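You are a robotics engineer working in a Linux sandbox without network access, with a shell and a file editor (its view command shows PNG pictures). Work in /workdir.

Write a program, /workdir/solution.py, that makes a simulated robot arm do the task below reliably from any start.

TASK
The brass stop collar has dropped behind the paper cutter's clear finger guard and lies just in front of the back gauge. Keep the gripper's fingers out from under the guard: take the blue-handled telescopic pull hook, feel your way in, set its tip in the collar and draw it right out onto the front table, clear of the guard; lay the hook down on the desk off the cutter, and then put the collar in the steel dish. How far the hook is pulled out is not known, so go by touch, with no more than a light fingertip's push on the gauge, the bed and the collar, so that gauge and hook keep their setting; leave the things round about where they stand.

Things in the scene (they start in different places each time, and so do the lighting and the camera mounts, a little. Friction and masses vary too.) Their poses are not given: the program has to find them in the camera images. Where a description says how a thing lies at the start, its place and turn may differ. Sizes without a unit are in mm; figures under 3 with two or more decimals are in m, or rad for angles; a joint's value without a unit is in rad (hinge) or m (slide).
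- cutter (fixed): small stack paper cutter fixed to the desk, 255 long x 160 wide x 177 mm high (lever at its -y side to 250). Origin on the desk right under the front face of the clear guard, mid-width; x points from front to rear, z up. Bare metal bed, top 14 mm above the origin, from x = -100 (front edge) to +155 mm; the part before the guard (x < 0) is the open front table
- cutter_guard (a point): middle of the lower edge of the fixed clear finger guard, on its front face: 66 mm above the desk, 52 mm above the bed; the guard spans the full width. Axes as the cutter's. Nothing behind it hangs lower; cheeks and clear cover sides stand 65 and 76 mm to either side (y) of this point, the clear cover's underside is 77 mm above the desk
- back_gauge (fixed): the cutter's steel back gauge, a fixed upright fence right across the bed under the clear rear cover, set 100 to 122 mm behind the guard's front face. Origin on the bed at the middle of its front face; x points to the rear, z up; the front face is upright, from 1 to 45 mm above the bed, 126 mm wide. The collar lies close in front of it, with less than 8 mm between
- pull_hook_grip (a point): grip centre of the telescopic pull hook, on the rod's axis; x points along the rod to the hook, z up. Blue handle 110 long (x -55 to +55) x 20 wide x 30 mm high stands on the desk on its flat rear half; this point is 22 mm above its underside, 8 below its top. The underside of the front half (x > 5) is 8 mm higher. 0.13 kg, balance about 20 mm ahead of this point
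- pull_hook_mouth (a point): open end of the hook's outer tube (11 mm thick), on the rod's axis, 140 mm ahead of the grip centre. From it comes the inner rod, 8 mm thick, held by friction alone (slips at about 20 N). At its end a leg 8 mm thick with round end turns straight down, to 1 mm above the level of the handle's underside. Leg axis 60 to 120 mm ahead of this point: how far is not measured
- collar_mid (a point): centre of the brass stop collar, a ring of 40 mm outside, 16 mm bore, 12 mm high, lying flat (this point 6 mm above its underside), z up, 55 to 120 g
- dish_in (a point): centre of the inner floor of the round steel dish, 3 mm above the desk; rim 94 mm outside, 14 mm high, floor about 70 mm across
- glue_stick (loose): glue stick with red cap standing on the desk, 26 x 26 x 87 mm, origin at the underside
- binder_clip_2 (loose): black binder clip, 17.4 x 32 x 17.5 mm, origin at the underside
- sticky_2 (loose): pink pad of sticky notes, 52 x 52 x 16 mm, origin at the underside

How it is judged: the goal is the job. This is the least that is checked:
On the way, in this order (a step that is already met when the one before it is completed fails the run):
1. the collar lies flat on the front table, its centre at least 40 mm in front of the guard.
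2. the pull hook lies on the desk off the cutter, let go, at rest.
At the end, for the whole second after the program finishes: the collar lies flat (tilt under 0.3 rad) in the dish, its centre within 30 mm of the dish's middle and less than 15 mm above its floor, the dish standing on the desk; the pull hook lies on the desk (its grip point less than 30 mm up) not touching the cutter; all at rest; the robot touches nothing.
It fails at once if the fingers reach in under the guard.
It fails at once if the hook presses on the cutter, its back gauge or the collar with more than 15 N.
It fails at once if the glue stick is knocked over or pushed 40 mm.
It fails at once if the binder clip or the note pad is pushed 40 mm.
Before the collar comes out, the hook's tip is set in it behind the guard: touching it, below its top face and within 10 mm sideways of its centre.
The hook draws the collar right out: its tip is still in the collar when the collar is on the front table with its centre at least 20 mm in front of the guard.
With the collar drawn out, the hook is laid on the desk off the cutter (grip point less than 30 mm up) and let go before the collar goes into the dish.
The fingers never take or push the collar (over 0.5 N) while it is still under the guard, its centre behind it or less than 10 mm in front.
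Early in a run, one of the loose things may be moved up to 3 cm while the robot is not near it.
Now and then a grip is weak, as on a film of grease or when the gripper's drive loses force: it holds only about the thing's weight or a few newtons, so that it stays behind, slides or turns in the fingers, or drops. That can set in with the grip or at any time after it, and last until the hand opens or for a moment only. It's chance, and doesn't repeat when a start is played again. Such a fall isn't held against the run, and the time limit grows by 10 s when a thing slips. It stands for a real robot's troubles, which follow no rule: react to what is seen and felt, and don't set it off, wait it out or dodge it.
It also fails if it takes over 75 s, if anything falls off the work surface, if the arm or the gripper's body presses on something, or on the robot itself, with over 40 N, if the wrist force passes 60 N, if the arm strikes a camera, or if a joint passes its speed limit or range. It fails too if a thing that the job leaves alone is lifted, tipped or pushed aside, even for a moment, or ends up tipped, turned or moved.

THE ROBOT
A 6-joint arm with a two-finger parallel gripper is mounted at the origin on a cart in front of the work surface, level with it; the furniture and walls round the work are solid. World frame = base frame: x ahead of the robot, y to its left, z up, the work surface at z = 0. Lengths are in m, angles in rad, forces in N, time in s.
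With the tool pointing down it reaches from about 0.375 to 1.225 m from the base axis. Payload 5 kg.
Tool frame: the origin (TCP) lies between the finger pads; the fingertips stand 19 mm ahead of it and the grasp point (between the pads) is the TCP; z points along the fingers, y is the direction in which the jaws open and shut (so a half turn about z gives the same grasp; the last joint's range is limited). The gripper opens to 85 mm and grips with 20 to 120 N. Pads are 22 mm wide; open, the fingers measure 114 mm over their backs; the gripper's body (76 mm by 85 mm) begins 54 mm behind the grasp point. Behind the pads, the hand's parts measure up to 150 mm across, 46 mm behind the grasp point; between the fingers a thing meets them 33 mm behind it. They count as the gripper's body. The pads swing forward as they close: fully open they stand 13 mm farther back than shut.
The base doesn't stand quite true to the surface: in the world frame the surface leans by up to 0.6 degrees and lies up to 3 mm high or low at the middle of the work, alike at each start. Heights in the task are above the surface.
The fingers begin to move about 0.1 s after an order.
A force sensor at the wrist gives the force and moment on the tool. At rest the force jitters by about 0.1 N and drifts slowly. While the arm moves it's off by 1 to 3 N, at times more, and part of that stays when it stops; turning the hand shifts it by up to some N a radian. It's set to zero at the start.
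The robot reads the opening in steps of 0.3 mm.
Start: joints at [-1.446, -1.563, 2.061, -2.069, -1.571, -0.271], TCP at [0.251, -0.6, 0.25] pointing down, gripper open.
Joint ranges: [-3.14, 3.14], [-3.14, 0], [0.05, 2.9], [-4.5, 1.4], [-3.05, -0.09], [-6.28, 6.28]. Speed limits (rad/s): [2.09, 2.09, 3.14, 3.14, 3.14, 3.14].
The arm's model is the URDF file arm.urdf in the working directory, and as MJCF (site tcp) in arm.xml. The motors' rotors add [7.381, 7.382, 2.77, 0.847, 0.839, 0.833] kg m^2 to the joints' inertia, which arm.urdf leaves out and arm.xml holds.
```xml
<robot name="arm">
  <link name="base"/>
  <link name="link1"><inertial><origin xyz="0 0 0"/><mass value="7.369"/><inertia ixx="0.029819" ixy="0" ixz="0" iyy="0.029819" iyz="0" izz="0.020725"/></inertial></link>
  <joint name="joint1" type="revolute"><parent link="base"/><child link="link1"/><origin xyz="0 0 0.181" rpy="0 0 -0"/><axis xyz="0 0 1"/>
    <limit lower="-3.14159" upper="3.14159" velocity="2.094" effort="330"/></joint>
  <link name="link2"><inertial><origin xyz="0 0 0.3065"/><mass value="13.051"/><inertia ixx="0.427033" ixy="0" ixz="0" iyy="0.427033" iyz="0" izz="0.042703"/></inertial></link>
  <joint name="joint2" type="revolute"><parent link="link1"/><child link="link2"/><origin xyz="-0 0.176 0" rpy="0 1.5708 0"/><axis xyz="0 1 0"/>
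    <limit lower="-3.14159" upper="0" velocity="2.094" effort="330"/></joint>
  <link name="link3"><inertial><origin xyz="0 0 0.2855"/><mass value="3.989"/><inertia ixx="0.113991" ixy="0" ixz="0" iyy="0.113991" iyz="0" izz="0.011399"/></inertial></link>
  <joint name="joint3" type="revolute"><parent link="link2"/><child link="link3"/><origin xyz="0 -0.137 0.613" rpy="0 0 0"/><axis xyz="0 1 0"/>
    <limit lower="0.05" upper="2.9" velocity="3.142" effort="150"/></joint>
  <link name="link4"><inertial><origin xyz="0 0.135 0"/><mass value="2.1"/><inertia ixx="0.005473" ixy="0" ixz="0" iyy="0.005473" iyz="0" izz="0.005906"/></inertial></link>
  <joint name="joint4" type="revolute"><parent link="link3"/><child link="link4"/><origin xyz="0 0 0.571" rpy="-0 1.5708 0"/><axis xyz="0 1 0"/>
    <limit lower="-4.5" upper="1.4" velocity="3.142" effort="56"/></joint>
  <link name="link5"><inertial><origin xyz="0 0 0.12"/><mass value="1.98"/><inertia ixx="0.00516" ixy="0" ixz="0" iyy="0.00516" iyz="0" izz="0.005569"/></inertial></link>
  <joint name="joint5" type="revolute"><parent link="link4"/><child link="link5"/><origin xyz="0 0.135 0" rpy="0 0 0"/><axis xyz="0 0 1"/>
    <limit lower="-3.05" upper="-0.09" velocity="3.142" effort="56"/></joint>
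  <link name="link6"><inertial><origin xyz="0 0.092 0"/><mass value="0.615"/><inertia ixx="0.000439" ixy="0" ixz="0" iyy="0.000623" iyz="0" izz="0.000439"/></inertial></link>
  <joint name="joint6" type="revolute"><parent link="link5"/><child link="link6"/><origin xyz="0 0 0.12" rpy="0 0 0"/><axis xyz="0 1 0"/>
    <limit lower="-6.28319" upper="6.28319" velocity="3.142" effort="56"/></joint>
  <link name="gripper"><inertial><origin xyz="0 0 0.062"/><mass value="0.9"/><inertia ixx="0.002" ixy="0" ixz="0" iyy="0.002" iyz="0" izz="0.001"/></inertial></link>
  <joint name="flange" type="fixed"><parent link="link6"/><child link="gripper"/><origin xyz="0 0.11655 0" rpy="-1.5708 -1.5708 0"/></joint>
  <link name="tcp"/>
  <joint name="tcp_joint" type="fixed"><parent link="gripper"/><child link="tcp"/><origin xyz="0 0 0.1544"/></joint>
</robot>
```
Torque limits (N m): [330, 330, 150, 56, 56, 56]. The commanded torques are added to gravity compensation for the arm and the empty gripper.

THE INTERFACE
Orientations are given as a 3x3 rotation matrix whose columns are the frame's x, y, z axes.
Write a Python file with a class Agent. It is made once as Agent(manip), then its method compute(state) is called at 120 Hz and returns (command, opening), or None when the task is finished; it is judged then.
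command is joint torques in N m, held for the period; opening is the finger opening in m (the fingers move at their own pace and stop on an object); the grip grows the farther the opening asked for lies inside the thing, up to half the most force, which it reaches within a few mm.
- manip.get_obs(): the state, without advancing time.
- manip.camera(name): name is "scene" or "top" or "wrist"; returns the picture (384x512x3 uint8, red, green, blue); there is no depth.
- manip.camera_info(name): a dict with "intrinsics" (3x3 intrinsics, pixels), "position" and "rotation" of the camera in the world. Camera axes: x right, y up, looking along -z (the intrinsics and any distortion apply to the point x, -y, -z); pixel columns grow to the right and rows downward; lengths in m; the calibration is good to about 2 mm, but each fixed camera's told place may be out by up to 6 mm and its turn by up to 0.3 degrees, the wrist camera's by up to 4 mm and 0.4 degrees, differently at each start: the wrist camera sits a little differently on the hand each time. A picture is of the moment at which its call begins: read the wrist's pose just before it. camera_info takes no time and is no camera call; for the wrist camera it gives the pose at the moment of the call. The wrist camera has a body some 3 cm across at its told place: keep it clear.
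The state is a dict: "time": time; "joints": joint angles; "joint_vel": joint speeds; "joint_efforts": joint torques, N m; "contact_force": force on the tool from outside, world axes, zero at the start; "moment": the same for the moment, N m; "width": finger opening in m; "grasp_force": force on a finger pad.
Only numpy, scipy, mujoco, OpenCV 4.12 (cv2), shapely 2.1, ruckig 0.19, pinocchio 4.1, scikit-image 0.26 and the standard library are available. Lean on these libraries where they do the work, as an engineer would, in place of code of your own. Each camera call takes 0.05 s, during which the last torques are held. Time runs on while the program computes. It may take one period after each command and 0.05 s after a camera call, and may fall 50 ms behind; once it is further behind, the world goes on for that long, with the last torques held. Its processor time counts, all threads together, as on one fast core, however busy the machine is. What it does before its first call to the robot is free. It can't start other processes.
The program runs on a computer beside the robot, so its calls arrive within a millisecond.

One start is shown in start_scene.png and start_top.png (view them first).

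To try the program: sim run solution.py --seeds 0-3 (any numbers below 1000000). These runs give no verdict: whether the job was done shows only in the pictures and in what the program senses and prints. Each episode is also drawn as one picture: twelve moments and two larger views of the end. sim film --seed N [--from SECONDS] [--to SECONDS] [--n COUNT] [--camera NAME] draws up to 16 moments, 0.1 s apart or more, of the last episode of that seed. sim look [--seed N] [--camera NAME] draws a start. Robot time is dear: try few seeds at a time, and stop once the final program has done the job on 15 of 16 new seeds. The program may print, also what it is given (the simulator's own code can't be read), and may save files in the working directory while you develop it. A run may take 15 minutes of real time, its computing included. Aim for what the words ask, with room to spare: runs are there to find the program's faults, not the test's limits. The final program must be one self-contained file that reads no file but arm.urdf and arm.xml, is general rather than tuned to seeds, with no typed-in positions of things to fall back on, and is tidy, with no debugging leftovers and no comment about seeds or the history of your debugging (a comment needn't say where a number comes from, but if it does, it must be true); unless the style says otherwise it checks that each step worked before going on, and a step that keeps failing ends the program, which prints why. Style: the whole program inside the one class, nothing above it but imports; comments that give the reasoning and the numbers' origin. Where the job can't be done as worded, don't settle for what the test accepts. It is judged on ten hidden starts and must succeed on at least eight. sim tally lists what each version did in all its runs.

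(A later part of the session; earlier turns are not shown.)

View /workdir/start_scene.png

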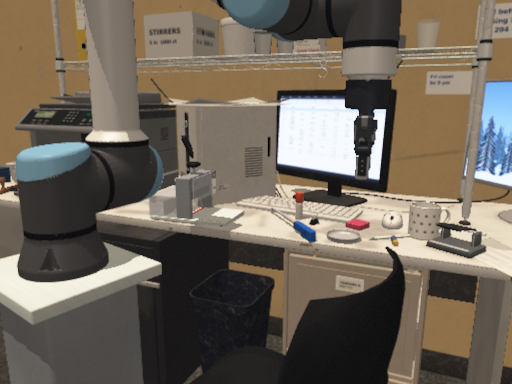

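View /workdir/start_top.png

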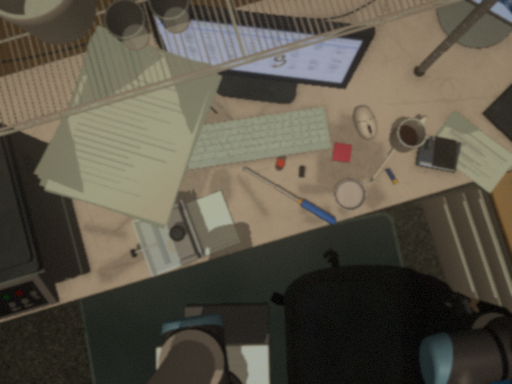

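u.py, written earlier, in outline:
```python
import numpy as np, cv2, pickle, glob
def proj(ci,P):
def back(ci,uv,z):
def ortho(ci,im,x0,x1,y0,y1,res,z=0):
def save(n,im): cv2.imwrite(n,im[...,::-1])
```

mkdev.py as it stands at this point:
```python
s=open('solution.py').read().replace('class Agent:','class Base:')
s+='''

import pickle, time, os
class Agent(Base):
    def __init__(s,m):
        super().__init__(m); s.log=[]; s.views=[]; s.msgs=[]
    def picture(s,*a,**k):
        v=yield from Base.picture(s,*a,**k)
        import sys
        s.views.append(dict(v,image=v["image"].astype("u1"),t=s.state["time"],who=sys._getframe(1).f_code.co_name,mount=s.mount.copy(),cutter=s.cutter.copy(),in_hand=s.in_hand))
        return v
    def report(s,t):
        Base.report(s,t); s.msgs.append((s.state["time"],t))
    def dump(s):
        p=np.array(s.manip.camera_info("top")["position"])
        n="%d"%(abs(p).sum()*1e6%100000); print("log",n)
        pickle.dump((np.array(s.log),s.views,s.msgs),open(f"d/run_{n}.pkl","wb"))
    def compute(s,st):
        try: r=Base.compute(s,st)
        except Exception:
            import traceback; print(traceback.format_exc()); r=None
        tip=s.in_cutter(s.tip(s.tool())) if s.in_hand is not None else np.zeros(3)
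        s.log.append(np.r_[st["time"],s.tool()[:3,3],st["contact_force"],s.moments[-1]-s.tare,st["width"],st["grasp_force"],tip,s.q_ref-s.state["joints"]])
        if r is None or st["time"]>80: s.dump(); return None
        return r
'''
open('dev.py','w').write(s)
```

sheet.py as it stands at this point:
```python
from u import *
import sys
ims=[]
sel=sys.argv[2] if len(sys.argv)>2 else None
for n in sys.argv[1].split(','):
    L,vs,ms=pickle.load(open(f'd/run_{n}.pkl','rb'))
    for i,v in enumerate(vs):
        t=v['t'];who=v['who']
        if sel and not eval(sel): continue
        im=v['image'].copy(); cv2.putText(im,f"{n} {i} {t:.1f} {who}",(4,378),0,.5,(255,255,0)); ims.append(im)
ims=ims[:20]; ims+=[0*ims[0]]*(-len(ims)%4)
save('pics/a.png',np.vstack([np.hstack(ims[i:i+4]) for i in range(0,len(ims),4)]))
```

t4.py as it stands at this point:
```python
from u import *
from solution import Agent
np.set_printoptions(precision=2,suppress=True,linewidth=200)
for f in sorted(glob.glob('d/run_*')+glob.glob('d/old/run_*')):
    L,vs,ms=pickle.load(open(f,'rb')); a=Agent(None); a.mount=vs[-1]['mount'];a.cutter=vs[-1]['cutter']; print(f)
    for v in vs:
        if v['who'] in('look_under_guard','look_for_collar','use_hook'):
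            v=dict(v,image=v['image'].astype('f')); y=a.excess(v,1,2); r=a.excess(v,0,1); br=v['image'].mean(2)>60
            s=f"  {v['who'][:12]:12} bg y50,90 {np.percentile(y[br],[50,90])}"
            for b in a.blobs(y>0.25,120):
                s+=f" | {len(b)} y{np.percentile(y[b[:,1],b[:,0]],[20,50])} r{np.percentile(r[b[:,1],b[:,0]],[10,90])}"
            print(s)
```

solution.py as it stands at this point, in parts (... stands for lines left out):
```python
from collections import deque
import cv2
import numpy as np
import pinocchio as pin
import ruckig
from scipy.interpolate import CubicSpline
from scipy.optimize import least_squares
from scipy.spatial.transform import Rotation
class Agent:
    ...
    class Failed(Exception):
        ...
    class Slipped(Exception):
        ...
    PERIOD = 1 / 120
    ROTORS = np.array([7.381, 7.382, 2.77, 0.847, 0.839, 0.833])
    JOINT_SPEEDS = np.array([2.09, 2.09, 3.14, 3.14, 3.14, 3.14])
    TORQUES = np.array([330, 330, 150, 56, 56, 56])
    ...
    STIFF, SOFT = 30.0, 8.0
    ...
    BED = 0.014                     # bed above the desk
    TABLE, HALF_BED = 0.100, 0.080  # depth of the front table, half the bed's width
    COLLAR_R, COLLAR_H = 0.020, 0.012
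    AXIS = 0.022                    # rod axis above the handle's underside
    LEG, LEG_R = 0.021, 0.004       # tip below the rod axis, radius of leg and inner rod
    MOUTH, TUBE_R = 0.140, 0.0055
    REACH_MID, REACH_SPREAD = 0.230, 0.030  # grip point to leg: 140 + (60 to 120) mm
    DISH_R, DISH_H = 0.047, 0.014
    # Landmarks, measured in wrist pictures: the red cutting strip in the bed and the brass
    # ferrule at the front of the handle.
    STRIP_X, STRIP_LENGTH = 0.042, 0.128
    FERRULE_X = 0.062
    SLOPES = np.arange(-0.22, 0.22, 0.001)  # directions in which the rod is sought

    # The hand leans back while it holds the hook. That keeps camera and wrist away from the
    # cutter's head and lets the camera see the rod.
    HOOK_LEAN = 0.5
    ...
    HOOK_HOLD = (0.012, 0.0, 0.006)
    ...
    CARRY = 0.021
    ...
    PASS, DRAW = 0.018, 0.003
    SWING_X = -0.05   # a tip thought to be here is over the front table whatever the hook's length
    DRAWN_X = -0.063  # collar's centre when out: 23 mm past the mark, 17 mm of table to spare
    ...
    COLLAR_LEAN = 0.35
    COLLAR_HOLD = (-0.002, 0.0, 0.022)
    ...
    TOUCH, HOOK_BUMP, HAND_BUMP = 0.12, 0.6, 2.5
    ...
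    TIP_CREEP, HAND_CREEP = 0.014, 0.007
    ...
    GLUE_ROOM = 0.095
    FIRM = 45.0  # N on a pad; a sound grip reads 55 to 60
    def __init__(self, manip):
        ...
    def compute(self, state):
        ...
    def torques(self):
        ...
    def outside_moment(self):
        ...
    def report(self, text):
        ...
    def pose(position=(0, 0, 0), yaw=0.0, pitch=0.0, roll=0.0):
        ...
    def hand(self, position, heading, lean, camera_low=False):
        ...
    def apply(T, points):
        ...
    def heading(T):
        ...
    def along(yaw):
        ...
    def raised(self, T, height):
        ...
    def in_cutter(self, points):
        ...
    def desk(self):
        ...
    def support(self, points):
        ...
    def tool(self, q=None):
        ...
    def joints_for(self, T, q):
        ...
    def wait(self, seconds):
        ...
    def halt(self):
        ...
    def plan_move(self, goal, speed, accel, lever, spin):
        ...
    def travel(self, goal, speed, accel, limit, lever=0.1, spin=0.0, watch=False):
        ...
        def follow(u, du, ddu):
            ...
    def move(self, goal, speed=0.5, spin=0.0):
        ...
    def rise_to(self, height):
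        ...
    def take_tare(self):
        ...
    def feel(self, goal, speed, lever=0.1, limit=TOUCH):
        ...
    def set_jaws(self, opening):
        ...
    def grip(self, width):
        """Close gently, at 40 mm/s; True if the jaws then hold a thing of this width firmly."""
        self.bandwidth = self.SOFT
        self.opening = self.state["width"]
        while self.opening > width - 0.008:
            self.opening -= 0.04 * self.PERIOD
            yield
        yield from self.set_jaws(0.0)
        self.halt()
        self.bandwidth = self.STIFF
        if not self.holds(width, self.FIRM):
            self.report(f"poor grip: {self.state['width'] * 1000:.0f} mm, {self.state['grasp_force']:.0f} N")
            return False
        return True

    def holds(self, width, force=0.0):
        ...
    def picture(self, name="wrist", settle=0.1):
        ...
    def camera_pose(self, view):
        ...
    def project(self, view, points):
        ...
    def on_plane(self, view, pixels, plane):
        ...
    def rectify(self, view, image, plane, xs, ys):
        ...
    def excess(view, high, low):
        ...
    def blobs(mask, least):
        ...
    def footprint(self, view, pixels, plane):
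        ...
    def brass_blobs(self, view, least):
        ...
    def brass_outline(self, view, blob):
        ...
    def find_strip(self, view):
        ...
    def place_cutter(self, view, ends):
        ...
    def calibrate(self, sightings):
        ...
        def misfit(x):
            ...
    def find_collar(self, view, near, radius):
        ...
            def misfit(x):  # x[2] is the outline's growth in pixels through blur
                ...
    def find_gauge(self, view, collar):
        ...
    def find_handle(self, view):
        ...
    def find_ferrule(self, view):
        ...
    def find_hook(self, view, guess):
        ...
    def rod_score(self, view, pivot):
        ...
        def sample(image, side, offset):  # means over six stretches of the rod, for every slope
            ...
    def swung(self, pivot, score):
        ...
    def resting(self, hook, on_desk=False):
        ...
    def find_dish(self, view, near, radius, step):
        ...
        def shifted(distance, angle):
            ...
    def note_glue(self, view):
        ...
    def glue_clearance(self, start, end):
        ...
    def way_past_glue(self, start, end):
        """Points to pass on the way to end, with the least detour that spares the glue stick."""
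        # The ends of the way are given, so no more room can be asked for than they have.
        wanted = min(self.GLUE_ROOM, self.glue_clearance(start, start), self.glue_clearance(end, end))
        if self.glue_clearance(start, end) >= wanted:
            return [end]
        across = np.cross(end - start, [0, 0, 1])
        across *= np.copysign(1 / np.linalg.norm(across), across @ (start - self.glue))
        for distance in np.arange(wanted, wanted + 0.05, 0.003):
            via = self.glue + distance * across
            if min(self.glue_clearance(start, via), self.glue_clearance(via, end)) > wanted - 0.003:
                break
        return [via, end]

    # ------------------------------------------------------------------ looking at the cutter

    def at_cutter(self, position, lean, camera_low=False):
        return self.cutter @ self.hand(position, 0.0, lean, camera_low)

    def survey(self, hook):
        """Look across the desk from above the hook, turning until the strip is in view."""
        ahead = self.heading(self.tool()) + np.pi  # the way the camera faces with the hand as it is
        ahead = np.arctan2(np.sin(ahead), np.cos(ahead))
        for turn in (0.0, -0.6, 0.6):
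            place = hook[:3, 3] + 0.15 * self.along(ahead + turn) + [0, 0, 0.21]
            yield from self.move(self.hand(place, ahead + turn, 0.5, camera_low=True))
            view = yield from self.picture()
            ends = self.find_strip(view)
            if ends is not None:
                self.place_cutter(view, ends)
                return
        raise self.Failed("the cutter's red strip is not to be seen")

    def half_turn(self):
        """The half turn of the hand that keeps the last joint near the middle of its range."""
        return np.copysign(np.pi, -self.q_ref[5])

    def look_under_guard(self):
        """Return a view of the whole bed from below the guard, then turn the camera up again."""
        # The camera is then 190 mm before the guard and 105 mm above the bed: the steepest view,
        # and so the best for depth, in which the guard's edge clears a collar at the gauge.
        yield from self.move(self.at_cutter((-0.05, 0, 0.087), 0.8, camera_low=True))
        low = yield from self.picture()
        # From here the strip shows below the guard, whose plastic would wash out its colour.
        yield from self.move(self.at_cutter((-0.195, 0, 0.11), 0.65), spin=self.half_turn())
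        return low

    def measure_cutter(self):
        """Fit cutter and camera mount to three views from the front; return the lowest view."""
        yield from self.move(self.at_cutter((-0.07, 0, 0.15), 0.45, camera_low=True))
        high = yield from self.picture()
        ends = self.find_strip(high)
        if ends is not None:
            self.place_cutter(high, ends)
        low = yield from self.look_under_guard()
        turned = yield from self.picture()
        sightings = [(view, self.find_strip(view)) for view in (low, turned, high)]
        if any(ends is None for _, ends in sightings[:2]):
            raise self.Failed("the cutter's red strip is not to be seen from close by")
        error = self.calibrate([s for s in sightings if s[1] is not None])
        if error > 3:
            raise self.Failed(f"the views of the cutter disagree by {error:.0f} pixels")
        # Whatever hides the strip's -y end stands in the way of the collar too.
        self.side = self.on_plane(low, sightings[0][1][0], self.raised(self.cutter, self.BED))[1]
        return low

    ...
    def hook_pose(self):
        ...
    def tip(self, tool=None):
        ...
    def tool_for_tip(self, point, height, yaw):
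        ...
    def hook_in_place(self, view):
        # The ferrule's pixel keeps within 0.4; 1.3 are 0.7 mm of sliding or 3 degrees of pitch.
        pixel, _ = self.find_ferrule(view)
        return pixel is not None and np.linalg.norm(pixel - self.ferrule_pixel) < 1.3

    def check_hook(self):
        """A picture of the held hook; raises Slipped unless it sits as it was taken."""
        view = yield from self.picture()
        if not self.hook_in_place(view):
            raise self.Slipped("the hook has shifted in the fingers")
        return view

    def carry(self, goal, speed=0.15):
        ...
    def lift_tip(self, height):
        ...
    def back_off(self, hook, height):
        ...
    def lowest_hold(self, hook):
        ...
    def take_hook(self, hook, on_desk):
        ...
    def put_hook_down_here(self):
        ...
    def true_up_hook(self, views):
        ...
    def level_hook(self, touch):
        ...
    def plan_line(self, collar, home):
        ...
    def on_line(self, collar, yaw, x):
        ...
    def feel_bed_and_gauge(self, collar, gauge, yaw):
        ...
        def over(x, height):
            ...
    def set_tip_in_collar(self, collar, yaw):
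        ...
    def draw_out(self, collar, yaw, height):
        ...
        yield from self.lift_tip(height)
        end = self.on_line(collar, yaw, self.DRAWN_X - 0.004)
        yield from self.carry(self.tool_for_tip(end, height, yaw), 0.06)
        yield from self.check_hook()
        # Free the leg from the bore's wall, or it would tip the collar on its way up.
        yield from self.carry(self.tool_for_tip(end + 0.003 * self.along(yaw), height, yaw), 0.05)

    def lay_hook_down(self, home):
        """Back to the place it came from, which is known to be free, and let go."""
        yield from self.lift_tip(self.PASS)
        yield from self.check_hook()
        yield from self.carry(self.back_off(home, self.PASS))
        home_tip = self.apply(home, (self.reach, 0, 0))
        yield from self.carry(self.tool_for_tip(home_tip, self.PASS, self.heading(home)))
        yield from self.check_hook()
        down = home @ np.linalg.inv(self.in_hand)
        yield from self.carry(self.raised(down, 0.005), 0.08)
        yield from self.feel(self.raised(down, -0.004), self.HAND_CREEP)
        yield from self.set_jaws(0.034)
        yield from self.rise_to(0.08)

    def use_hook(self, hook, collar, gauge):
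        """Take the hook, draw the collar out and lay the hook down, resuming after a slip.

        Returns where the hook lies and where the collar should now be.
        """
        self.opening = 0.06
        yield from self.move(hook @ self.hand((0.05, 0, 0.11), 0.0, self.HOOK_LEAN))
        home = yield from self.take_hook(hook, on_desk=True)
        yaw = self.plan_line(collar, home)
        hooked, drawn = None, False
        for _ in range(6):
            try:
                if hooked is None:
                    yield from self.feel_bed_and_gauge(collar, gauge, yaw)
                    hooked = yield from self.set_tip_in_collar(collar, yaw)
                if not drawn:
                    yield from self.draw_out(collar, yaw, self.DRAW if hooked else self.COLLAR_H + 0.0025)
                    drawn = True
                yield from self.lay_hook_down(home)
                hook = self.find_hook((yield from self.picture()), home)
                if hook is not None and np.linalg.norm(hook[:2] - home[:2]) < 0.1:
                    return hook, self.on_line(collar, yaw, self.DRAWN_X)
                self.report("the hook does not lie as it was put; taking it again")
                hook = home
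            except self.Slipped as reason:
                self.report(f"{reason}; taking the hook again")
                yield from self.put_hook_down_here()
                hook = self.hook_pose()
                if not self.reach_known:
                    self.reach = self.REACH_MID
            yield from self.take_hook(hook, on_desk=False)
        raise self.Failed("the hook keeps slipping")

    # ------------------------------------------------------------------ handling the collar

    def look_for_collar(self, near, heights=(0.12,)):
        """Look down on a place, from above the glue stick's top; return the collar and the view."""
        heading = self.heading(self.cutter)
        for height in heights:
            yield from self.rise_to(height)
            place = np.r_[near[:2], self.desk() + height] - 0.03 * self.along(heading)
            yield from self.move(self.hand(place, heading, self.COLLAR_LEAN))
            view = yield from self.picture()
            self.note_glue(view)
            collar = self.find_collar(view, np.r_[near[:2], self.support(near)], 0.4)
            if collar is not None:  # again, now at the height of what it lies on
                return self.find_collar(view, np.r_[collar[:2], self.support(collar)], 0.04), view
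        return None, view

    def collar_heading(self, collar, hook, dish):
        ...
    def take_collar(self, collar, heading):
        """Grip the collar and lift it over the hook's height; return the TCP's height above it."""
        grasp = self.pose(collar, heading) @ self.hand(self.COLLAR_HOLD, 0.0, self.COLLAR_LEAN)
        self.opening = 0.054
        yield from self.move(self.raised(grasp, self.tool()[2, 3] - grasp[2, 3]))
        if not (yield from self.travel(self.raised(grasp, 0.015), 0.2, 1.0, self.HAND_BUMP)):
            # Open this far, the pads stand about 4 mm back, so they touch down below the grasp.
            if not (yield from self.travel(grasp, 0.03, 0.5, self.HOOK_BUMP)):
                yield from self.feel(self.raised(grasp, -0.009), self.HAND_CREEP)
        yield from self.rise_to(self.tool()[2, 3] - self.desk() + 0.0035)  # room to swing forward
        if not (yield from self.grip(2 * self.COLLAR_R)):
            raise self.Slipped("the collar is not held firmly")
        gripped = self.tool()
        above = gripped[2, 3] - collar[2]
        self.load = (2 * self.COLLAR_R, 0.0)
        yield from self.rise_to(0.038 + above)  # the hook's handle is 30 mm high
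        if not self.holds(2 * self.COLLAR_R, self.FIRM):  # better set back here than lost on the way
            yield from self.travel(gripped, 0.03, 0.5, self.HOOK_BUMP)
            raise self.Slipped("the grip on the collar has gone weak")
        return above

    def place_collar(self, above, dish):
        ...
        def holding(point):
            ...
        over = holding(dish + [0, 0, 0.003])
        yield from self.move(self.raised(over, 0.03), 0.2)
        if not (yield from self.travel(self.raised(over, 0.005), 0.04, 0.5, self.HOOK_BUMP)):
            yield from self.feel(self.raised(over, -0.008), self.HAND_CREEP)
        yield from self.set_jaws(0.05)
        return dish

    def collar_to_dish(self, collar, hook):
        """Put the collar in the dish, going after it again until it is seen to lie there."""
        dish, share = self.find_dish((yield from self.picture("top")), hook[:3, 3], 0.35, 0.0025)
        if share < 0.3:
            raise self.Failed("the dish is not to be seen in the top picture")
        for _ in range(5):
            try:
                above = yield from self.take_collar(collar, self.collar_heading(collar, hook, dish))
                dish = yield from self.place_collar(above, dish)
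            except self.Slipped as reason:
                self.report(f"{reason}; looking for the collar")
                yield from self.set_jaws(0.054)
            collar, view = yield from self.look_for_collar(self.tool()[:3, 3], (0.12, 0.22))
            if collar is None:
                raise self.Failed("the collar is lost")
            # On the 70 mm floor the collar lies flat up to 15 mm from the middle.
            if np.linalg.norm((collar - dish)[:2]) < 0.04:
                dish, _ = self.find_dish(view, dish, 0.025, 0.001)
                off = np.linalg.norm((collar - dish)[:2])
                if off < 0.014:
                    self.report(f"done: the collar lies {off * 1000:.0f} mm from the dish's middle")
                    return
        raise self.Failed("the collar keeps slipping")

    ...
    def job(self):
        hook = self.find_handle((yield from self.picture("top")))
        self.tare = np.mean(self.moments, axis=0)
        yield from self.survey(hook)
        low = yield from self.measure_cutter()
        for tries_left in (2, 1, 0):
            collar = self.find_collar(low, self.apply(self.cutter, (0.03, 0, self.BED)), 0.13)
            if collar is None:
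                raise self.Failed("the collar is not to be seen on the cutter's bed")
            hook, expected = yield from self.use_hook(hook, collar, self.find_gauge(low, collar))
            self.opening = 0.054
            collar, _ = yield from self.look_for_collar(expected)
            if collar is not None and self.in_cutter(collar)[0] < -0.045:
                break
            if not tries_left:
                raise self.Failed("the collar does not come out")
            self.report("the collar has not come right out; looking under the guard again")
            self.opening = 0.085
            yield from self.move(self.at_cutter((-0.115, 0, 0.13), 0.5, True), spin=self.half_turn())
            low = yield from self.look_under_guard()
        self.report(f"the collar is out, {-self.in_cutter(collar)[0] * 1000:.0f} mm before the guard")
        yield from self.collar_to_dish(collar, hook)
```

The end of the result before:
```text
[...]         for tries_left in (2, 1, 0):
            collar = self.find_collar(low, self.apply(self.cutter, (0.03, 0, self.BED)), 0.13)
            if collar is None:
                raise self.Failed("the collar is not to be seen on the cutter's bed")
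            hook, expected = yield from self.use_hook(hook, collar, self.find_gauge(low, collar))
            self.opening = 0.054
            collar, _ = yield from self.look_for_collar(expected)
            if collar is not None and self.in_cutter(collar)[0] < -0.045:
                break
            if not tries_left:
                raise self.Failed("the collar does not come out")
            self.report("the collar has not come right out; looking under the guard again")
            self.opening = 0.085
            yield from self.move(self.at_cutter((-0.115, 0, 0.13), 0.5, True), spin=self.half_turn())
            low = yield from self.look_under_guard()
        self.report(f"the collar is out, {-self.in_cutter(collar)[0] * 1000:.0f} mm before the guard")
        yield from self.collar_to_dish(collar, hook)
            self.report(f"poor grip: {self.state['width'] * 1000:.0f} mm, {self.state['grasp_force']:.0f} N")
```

```bash
cd /workdir; python - <<'E'
from u import *
from solution import Agent
r=[]
for f in sorted(glob.glob('d/run_*')):
    L,vs,ms=pickle.load(open(f,'rb')); a=Agent(None); a.mount=vs[-1]['mount'];a.cutter=vs[-1]['cutter']
    v=[v for v in vs if v['who']=='look_for_collar'][0]
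    xs=np.arange(-.108,-.09,.00025); p=np.median(a.rectify(v,v['image'].astype('f').mean(2),a.raised(a.cutter,.014),xs,np.arange(-.012,.02,.002)),axis=1)
    r.append(xs[np.nanargmax(abs(np.gradient(p)))])
print(np.round(np.array(r)*1000,1),np.median(r))
E
rm pics/look_*; for s in $(seq 118 131); do sim look --seed $s --camera top; done > looks.txt; python - <<'E'
import cv2,numpy as np
fs=[l.split()[-1] for l in open('looks.txt')]
ims=[cv2.putText(cv2.resize(cv2.imread(f)[120:290,130:400],None,fx=1.4,fy=1.4),str(118+i),(5,20),0,.7,(0,255,255),2) for i,f in enumerate(fs)]
ims.append(ims[0]*0)
cv2.imwrite('pics/a.png',np.vstack([np.hstack(ims[i:i+5]) for i in (0,5,10)]))
E
```

View /workdir/pics/a.png

```text
[ -96.2  -98.2  -96.2  -95.5 -106.   -97.7  -96.7  -96.2  -96.   -96.
  -97.   -96.5  -96.2  -96.5  -96.2  -95.5  -96.  -107.5  -93.7  -98.2] -0.09624999999999999
```

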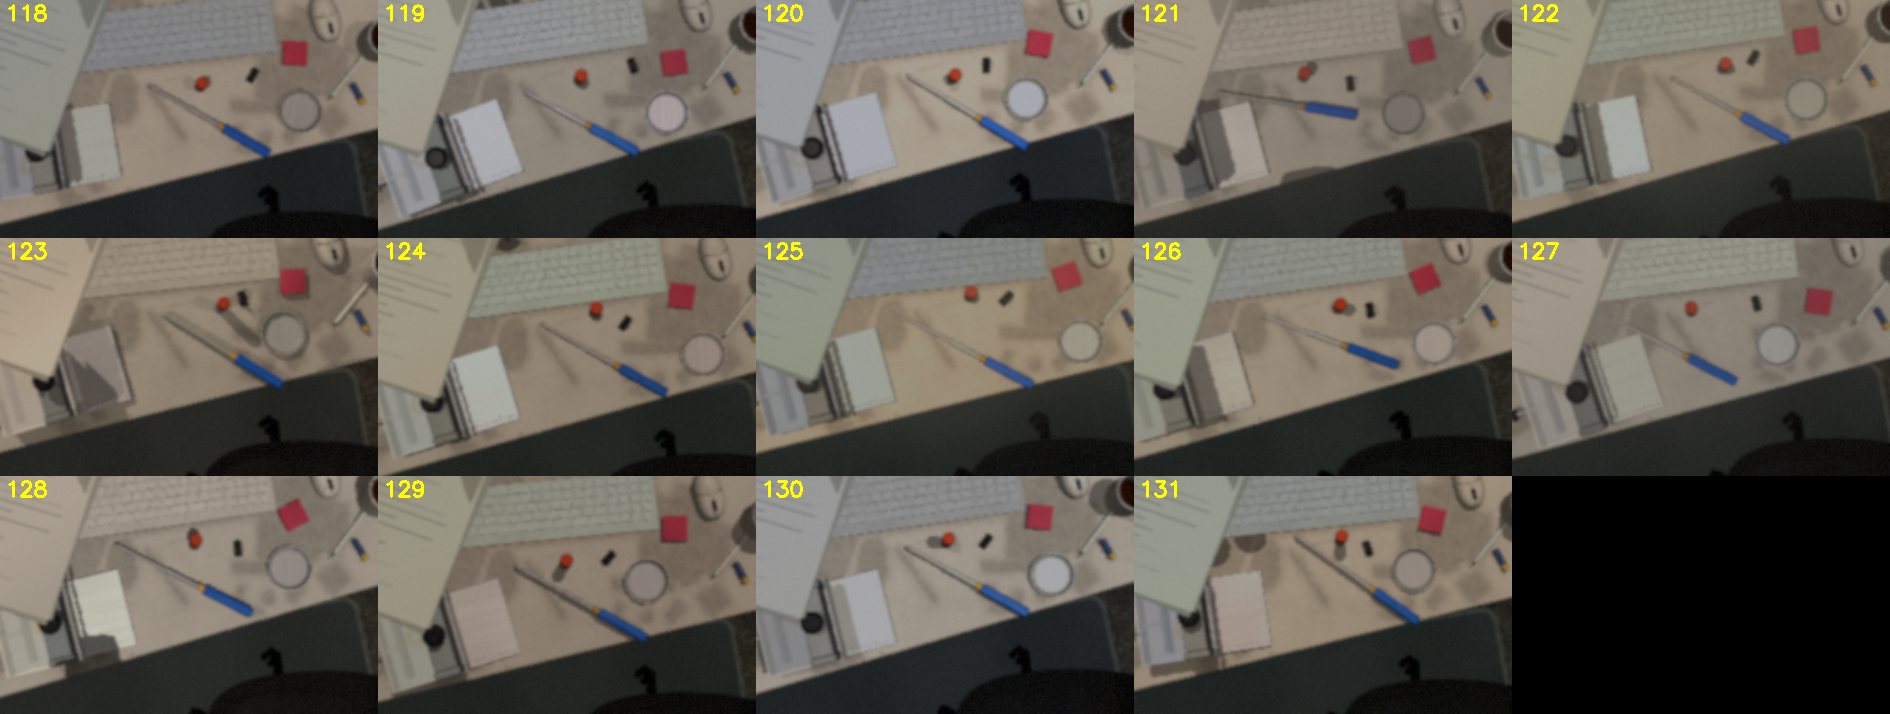

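```bash
cd /workdir; python - <<'E'
s=open('solution.py').read()
def rep(a,b):
    global s
    assert s.count(a)==1,(a,s.count(a)); s=s.replace(a,b)
rep("= 0.042, 0.128","= 0.039, 0.128")
rep("    DISH_R, DISH_H = 0.047, 0.014\n","    DISH_H = 0.014\n")
rep('''        ahead = np.arctan2(np.sin(ahead), np.cos(ahead))
        for turn in (0.0, -0.6, 0.6):
            place = hook[:3, 3] + 0.15 * self.along(ahead + turn) + [0, 0, 0.21]
            yield from self.move(self.hand(place, ahead + turn, 0.5, camera_low=True))''',
'''        # The second view is from farther back, for a cutter so near that its guard hides the strip.
        for turn, advance, lean in ((0, 0.15, 0.5), (0, 0.05, 0.7), (-0.6, 0.1, 0.6), (0.6, 0.1, 0.6)):
            place = hook[:3, 3] + advance * self.along(ahead + turn) + [0, 0, 0.21]
            yield from self.move(self.hand(place, ahead + turn, lean, camera_low=True))''')
rep('''        wanted = min(self.GLUE_ROOM, self.glue_clearance(start, start), self.glue_clearance(end, end))
        if self.glue_clearance(start, end) >= wanted:''','''        ends = min(self.glue_clearance(start, start), self.glue_clearance(end, end))
        wanted = min(self.GLUE_ROOM, ends - 0.003)
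        if self.glue_clearance(start, end) >= wanted:''')
rep("self.glue_clearance(via, end)) > wanted - 0.003:","self.glue_clearance(via, end)) >= wanted:")
rep('''                hook = self.find_hook((yield from self.picture()), home)
                if hook is not None and np.linalg.norm(hook[:2] - home[:2]) < 0.1:
''','''                view = yield from self.picture()
                self.note_glue(view)
                hook = self.find_hook(view, home)
                ends = [[0, 0, 0], [self.reach, 0, 0]]
                if hook is not None and abs(self.apply(hook, ends) - self.apply(home, ends)).max() < 0.015:
''')
rep('''            self.report(f"poor grip: {self.state['width'] * 1000:.0f} mm, {self.state['grasp_force']:.0f} N")''',
'''            self.report(f"poor grip: {self.state['width']:.3f} m, {self.state['grasp_force']:.0f} N")''')
rep('''        grasp = self.pose(collar, heading) @''','''        if self.support(collar) > self.desk() and self.in_cutter(collar)[0] > -0.035:
            raise self.Failed("the collar has fallen too near the guard for the fingers")
        grasp = self.pose(collar, heading) @''')
rep("# The ferrule's pixel keeps within 0.4; 1.3 are 0.7 mm of sliding or 3 degrees of pitch.","# In a sound grip the ferrule keeps within 0.4 pixels; 1.3 mean 0.7 mm of sliding or a\n        # few degrees of pitch.")
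open('solution.py','w').write(s)
E
mv d/run_* d/old/; python mkdev.py; sim run dev.py --seeds 29,121,127,106 | grep -v drawn
```

```text
seed 29: ran (40.9 s)
  peaks (forces smoothed over 0.04 s; joint_speed as a share of its limit): {'wrist_N': 5.78, 'joint_speed': 0.7}
  printed:
     17.5 s  gauge felt: the hook is pulled out 110 mm
     28.7 s  the collar is out, 62 mm before the guard
     39.6 s  done: the collar lies 1 mm from the dish's middle
    log 7470
seed 121: ran (41.36 s)
  peaks (forces smoothed over 0.04 s; joint_speed as a share of its limit): {'wrist_N': 4.59, 'joint_speed': 0.7}
  printed:
     17.9 s  gauge felt: the hook is pulled out 103 mm
     29.4 s  the collar is out, 63 mm before the guard
     40.1 s  done: the collar lies 2 mm from the dish's middle
    log 75248
seed 127: ran (46.18 s)
  peaks (forces smoothed over 0.04 s; joint_speed as a share of its limit): {'wrist_N': 5.21, 'joint_speed': 0.7}
  printed:
     11.4 s  the grip has failed; taking the hook again
     23.1 s  gauge felt: the hook is pulled out 91 mm
     34.5 s  the collar is out, 63 mm before the guard
     44.9 s  done: the collar lies 2 mm from the dish's middle
    log 18614
seed 106: ran (49.9 s)
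  peaks (forces smoothed over 0.04 s; joint_speed as a share of its limit): {'wrist_N': 5.39, 'joint_speed': 0.7}
  printed:
     20.2 s  gauge felt: the hook is pulled out 83 mm
     32.0 s  the collar is out, 64 mm before the guard
     36.1 s  poor grip: 0.038 m, 14 N
     36.1 s  the collar is not held firmly; looking for the collar
     48.6 s  done: the collar lies 1 mm from the dish's middle
    log 78039
4 run
```

```bash
cd /workdir; python sheet.py 7470,75248,18614,78039 'i in (1,5) or who=="use_hook" or v is vs[-1] or (v["name"]=="top" and i>0)'; cat > clr.py <<'E'
from u import *
from solution import Agent
for f in sorted(glob.glob('d/run_*')):
    L,vs,ms=pickle.load(open(f,'rb')); a=Agent(None); a.mount=vs[-1]['mount'];a.cutter=vs[-1]['cutter']
    G=[]
    for v in vs:
        if v['who'] in('take_hook','use_hook','look_for_collar'):
            a.note_glue(dict(v,image=v['image'].astype('f'))); G.append(a.glue)
    k=(L[:,3]<.11)&(L[:,0]>5); d=np.linalg.norm(L[k,1:3]-a.glue[:2],axis=1); t=L[k,0]; tc=[m[0] for m in ms if 'is out' in m[1]][0]
    print(f,'glue moved',np.ptp([g for g in G if g is not None],axis=0)[:2].round(3),G[0] is not None,'min dist hook phase %.3f collar phase %.3f'%(d[t<tc].min(),d[t>tc].min()))
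E
python clr.py
```

View /workdir/pics/a.png

```text
d/run_18614.pkl glue moved [0.001 0.001] True min dist hook phase 0.086 collar phase 0.107
d/run_7470.pkl glue moved [0.001 0.006] True min dist hook phase 0.044 collar phase 0.097
d/run_75248.pkl glue moved [0.001 0.001] True min dist hook phase 0.073 collar phase 0.096
d/run_78039.pkl glue moved [0. 0.] True min dist hook phase 0.116 collar phase 0.116
```

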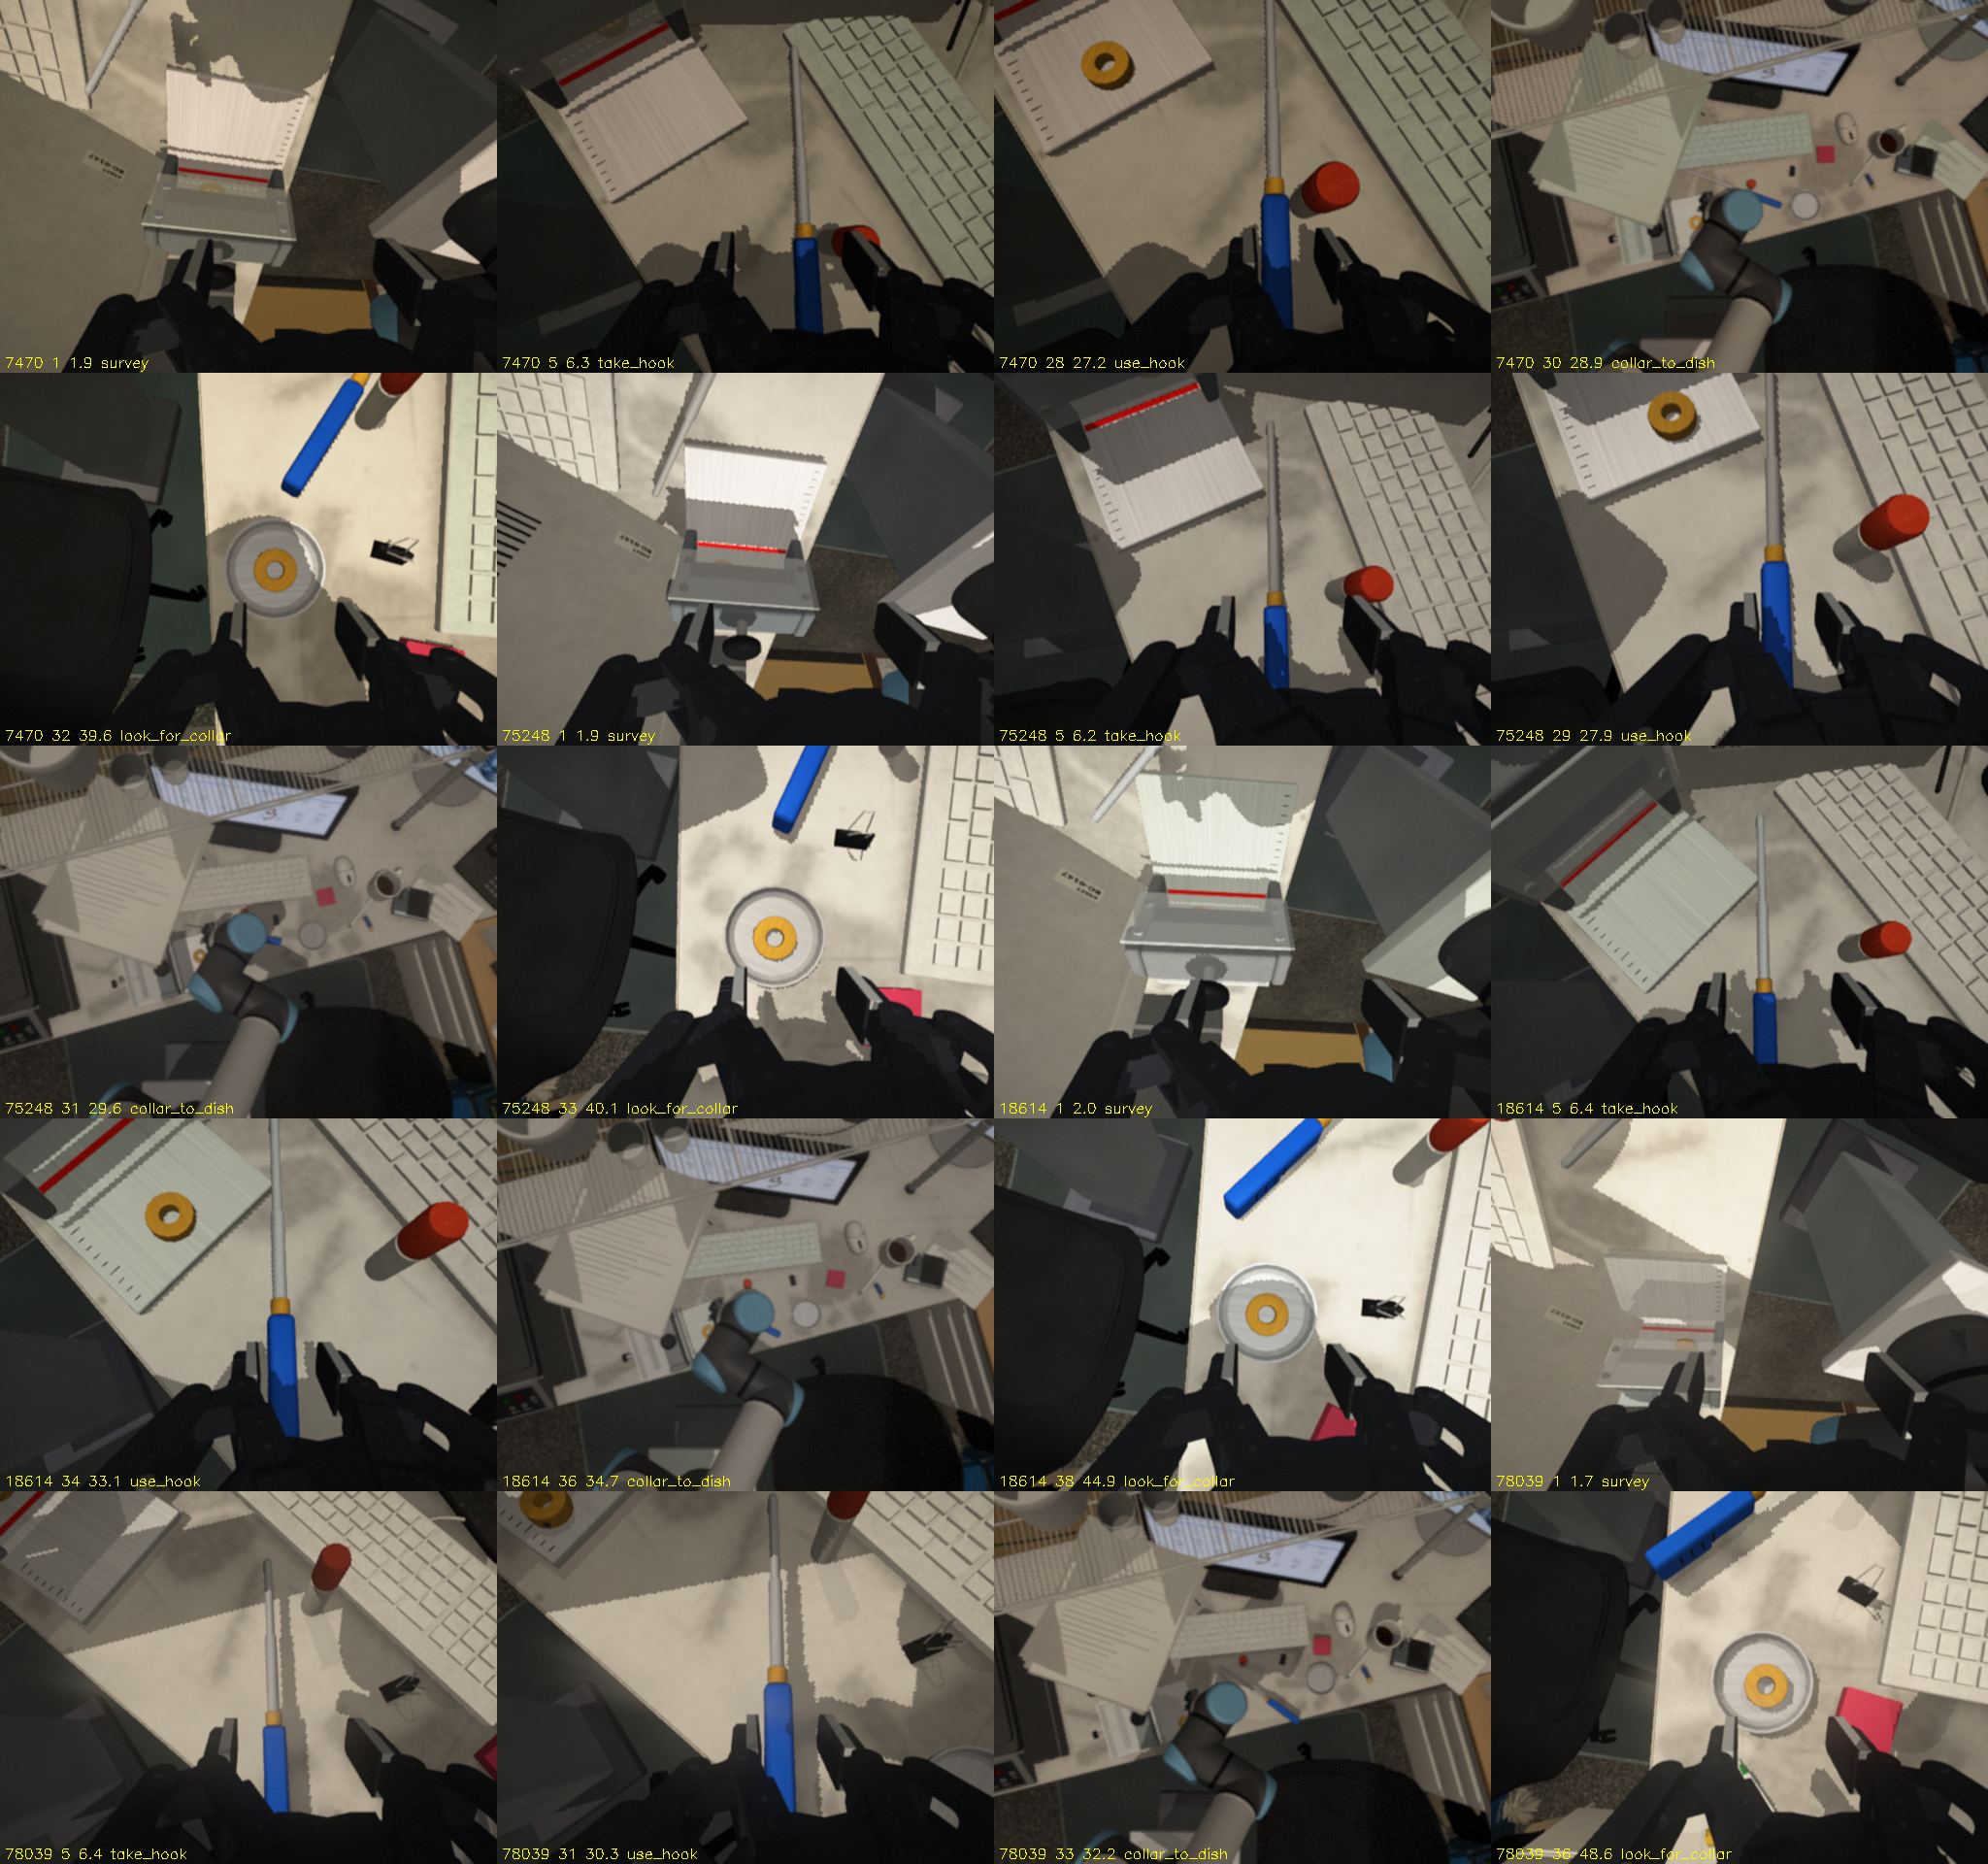

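```bash
cd /workdir; python - <<'E'
s=open('solution.py').read()
def rep(a,b):
    global s
    assert s.count(a)==1,(a,s.count(a)); s=s.replace(a,b)
rep('''    def collar_to_dish(self, collar, hook):''','''    def collar_to_dish(self, collar, hook, dish):''')
rep('''        dish, share = self.find_dish((yield from self.picture("top")), hook[:3, 3], 0.35, 0.0025)
        if share < 0.3:
            raise self.Failed("the dish is not to be seen in the top picture")
''','''        # The dish may have been moved by 3 cm since the start.
        dish, _ = self.find_dish((yield from self.picture("top")), dish, 0.04, 0.0025)
''')
rep('''        hook = self.find_handle((yield from self.picture("top")))
''','''        top = yield from self.picture("top")
        hook = self.find_handle(top)
        dish, share = self.find_dish(top, hook[:3, 3], 0.35, 0.0025)
        if share < 0.25:
            raise self.Failed("the dish is not to be seen in the top picture")
''')
rep("self.collar_to_dish(collar, hook)","self.collar_to_dish(collar, hook, dish)")
rep('''    def lay_hook_down(self, home):''','''    def off_the_cutter(self, hook):
        """This pose, turned if need be so that the leg stands 8 mm clear of the bed's side."""
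        x, y, _ = self.in_cutter(self.apply(hook, (self.reach, 0, 0)))
        gap = max(-self.TABLE - x, abs(y) - self.HALF_BED) - self.LEG_R
        return hook @ self.pose(yaw=np.copysign(max(0.008 - gap, 0) / self.reach, y))

    def lay_hook_down(self, home):''')
rep('''                yield from self.lay_hook_down(home)
''','''                home = self.off_the_cutter(home)
                yield from self.lay_hook_down(home)
''')
rep("    def survey(self, hook):","    def survey(self, hook):")
open('solution.py','w').write(s)
E
cat > t7.py <<'E'
from u import *
from solution import Agent
# how much weaker may the colours get before each detector fails?
for f in sorted(glob.glob('d/run_*')+glob.glob('d/old/run_*')):
    L,vs,ms=pickle.load(open(f,'rb')); a=Agent(None); a.mount=vs[-1]['mount'];a.cutter=vs[-1]['cutter']
    def W(v,k):
        im=v['image'].astype('f'); g=im.mean(2,keepdims=True); return dict(v,image=g+k*(im-g))
    def lim(fn,v):
        last=None
        for k in (1.3,1,.9,.8,.7,.6,.5):
            try: ok=fn(W(v,k)) is not None
            except Exception: ok=False
            if not ok: return last
            last=k
        return last
    low=[v for v in vs if v['who']=='look_under_guard'][0]; th=[v for v in vs if v['who']=='take_hook']
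    print(f[-10:],'handle',lim(a.find_handle,vs[0]),'strip',[lim(a.find_strip,v) for v in vs[1:5]],'collar',lim(lambda v:a.find_collar(v,a.apply(a.cutter,(.03,0,.014)),.13),low),'ferrule',[lim(lambda v:a.find_ferrule(v)[0],v) for v in th[:3]])
E
python t7.py
```

```text
_11937.pkl handle 0.7 strip [0.5, 0.5, 0.5, 0.5] collar 0.5 ferrule [0.5, 0.5, 0.5]
_15414.pkl handle 0.5 strip [0.5, 0.5, 0.5, 0.5] collar 0.6 ferrule [0.5, 0.5, 0.5]
_19192.pkl handle 0.6 strip [0.5, 0.5, 0.5, 0.5] collar 0.6 ferrule [0.5, 0.5, 0.5]
_20297.pkl handle 0.6 strip [0.5, 0.5, 0.5, 0.5] collar 0.6 ferrule [0.5, 0.5, 0.5]
_32548.pkl handle 0.5 strip [0.5, 0.5, 0.5, 0.5] collar 0.5 ferrule [0.5, 0.5, 0.5]
_32807.pkl handle 0.6 strip [0.5, 0.5, 0.5, 0.5] collar 0.6 ferrule [0.5, 0.5, 0.5]
_64827.pkl handle 0.5 strip [0.5, 0.5, 0.5, 0.5] collar 0.6 ferrule [0.5, 0.5, 0.5]
_65531.pkl handle 0.5 strip [0.5, 0.5, 0.5, 0.5] collar 0.6 ferrule [0.5, 0.5, 0.5]
n_7470.pkl handle 0.5 strip [0.5, 0.5, 0.5, 0.5] collar 0.5 ferrule [0.5, 0.5, 0.5]
_75482.pkl handle 0.5 strip [0.5, 0.5, 0.5, 0.5] collar 0.6 ferrule [0.5, 0.5, 0.5]
_76085.pkl handle 0.5 strip [0.5, 0.5, 0.5, 0.5] collar 0.6 ferrule [0.5, 0.5, 0.5]
_76108.pkl handle 0.5 strip [None, None, None, None] collar 0.5 ferrule [0.5, 0.5, 0.5]
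_76189.pkl handle 0.5 strip [0.5, 0.5, 0.5, 0.5] collar 0.6 ferrule [0.5, 0.5, 0.5]
_79780.pkl handle 0.6 strip [0.5, 0.5, 0.5, 0.5] collar 0.6 ferrule [0.5, 0.5, 0.5]
_81095.pkl handle 0.5 strip [0.5, 0.5, 0.5, 0.5] collar 0.6 ferrule [0.5, 0.5, 0.5]
_87048.pkl handle 0.5 strip [None, 0.5, None, None] collar 0.6 ferrule [0.7, 0.7, 0.7]
_87628.pkl handle 0.5 strip [0.5, 0.5, 0.5, 0.5] collar 0.6 ferrule [0.6, 0.6, 0.6]
_91440.pkl handle 0.5 strip [0.6, 0.5, 0.5, 0.5] collar 0.7 ferrule [0.7, 0.7, 0.7]
n_9146.pkl handle 0.6 strip [0.5, 0.5, 0.5, 0.5] collar 0.6 ferrule [0.5, 0.5, 0.5]
_91822.pkl handle 0.5 strip [None, 0.5, 0.5, 0.5] collar 0.5 ferrule [0.5, 0.5, 0.5]
_92891.pkl handle 0.7 strip [0.5, 0.5, 0.5, 0.5] collar 0.6 ferrule [0.5, 0.5, 0.5]
_95524.pkl handle 0.5 strip [0.5, 0.5, 0.5, 0.5] collar 0.6 ferrule [0.5, 0.5, 0.5]
n_9671.pkl handle 0.5 strip [0.5, 0.5, 0.5, 0.5] collar 0.6 ferrule [0.5, 0.5, 0.5]
_98593.pkl handle 0.5 strip [0.5, 0.5, 0.5, 0.5] collar 0.6 ferrule [0.5, 0.5, 0.5]
_18614.pkl handle 0.6 strip [0.5, 0.5, 0.5, 0.5] collar 0.6 ferrule [0.5, 0.5, 0.5]
n_7470.pkl handle 0.5 strip [0.5, 0.5, 0.5, 0.5] collar 0.5 ferrule [0.5, 0.5, 0.5]
_75248.pkl handle 0.6 strip [0.5, 0.5, 0.5, 0.5] collar 0.6 ferrule [0.5, 0.6, 0.6]
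_78039.pkl handle 0.5 strip [0.7, 0.6, 0.5, 0.5] collar 0.9 ferrule [0.8, 0.7, 0.7]
/workdir/solution.py:383: RuntimeWarning: invalid value encountered in divide
  return (a - b) / (a + b + 12)  # the 12 grey levels keep noise in the dark from counting
```

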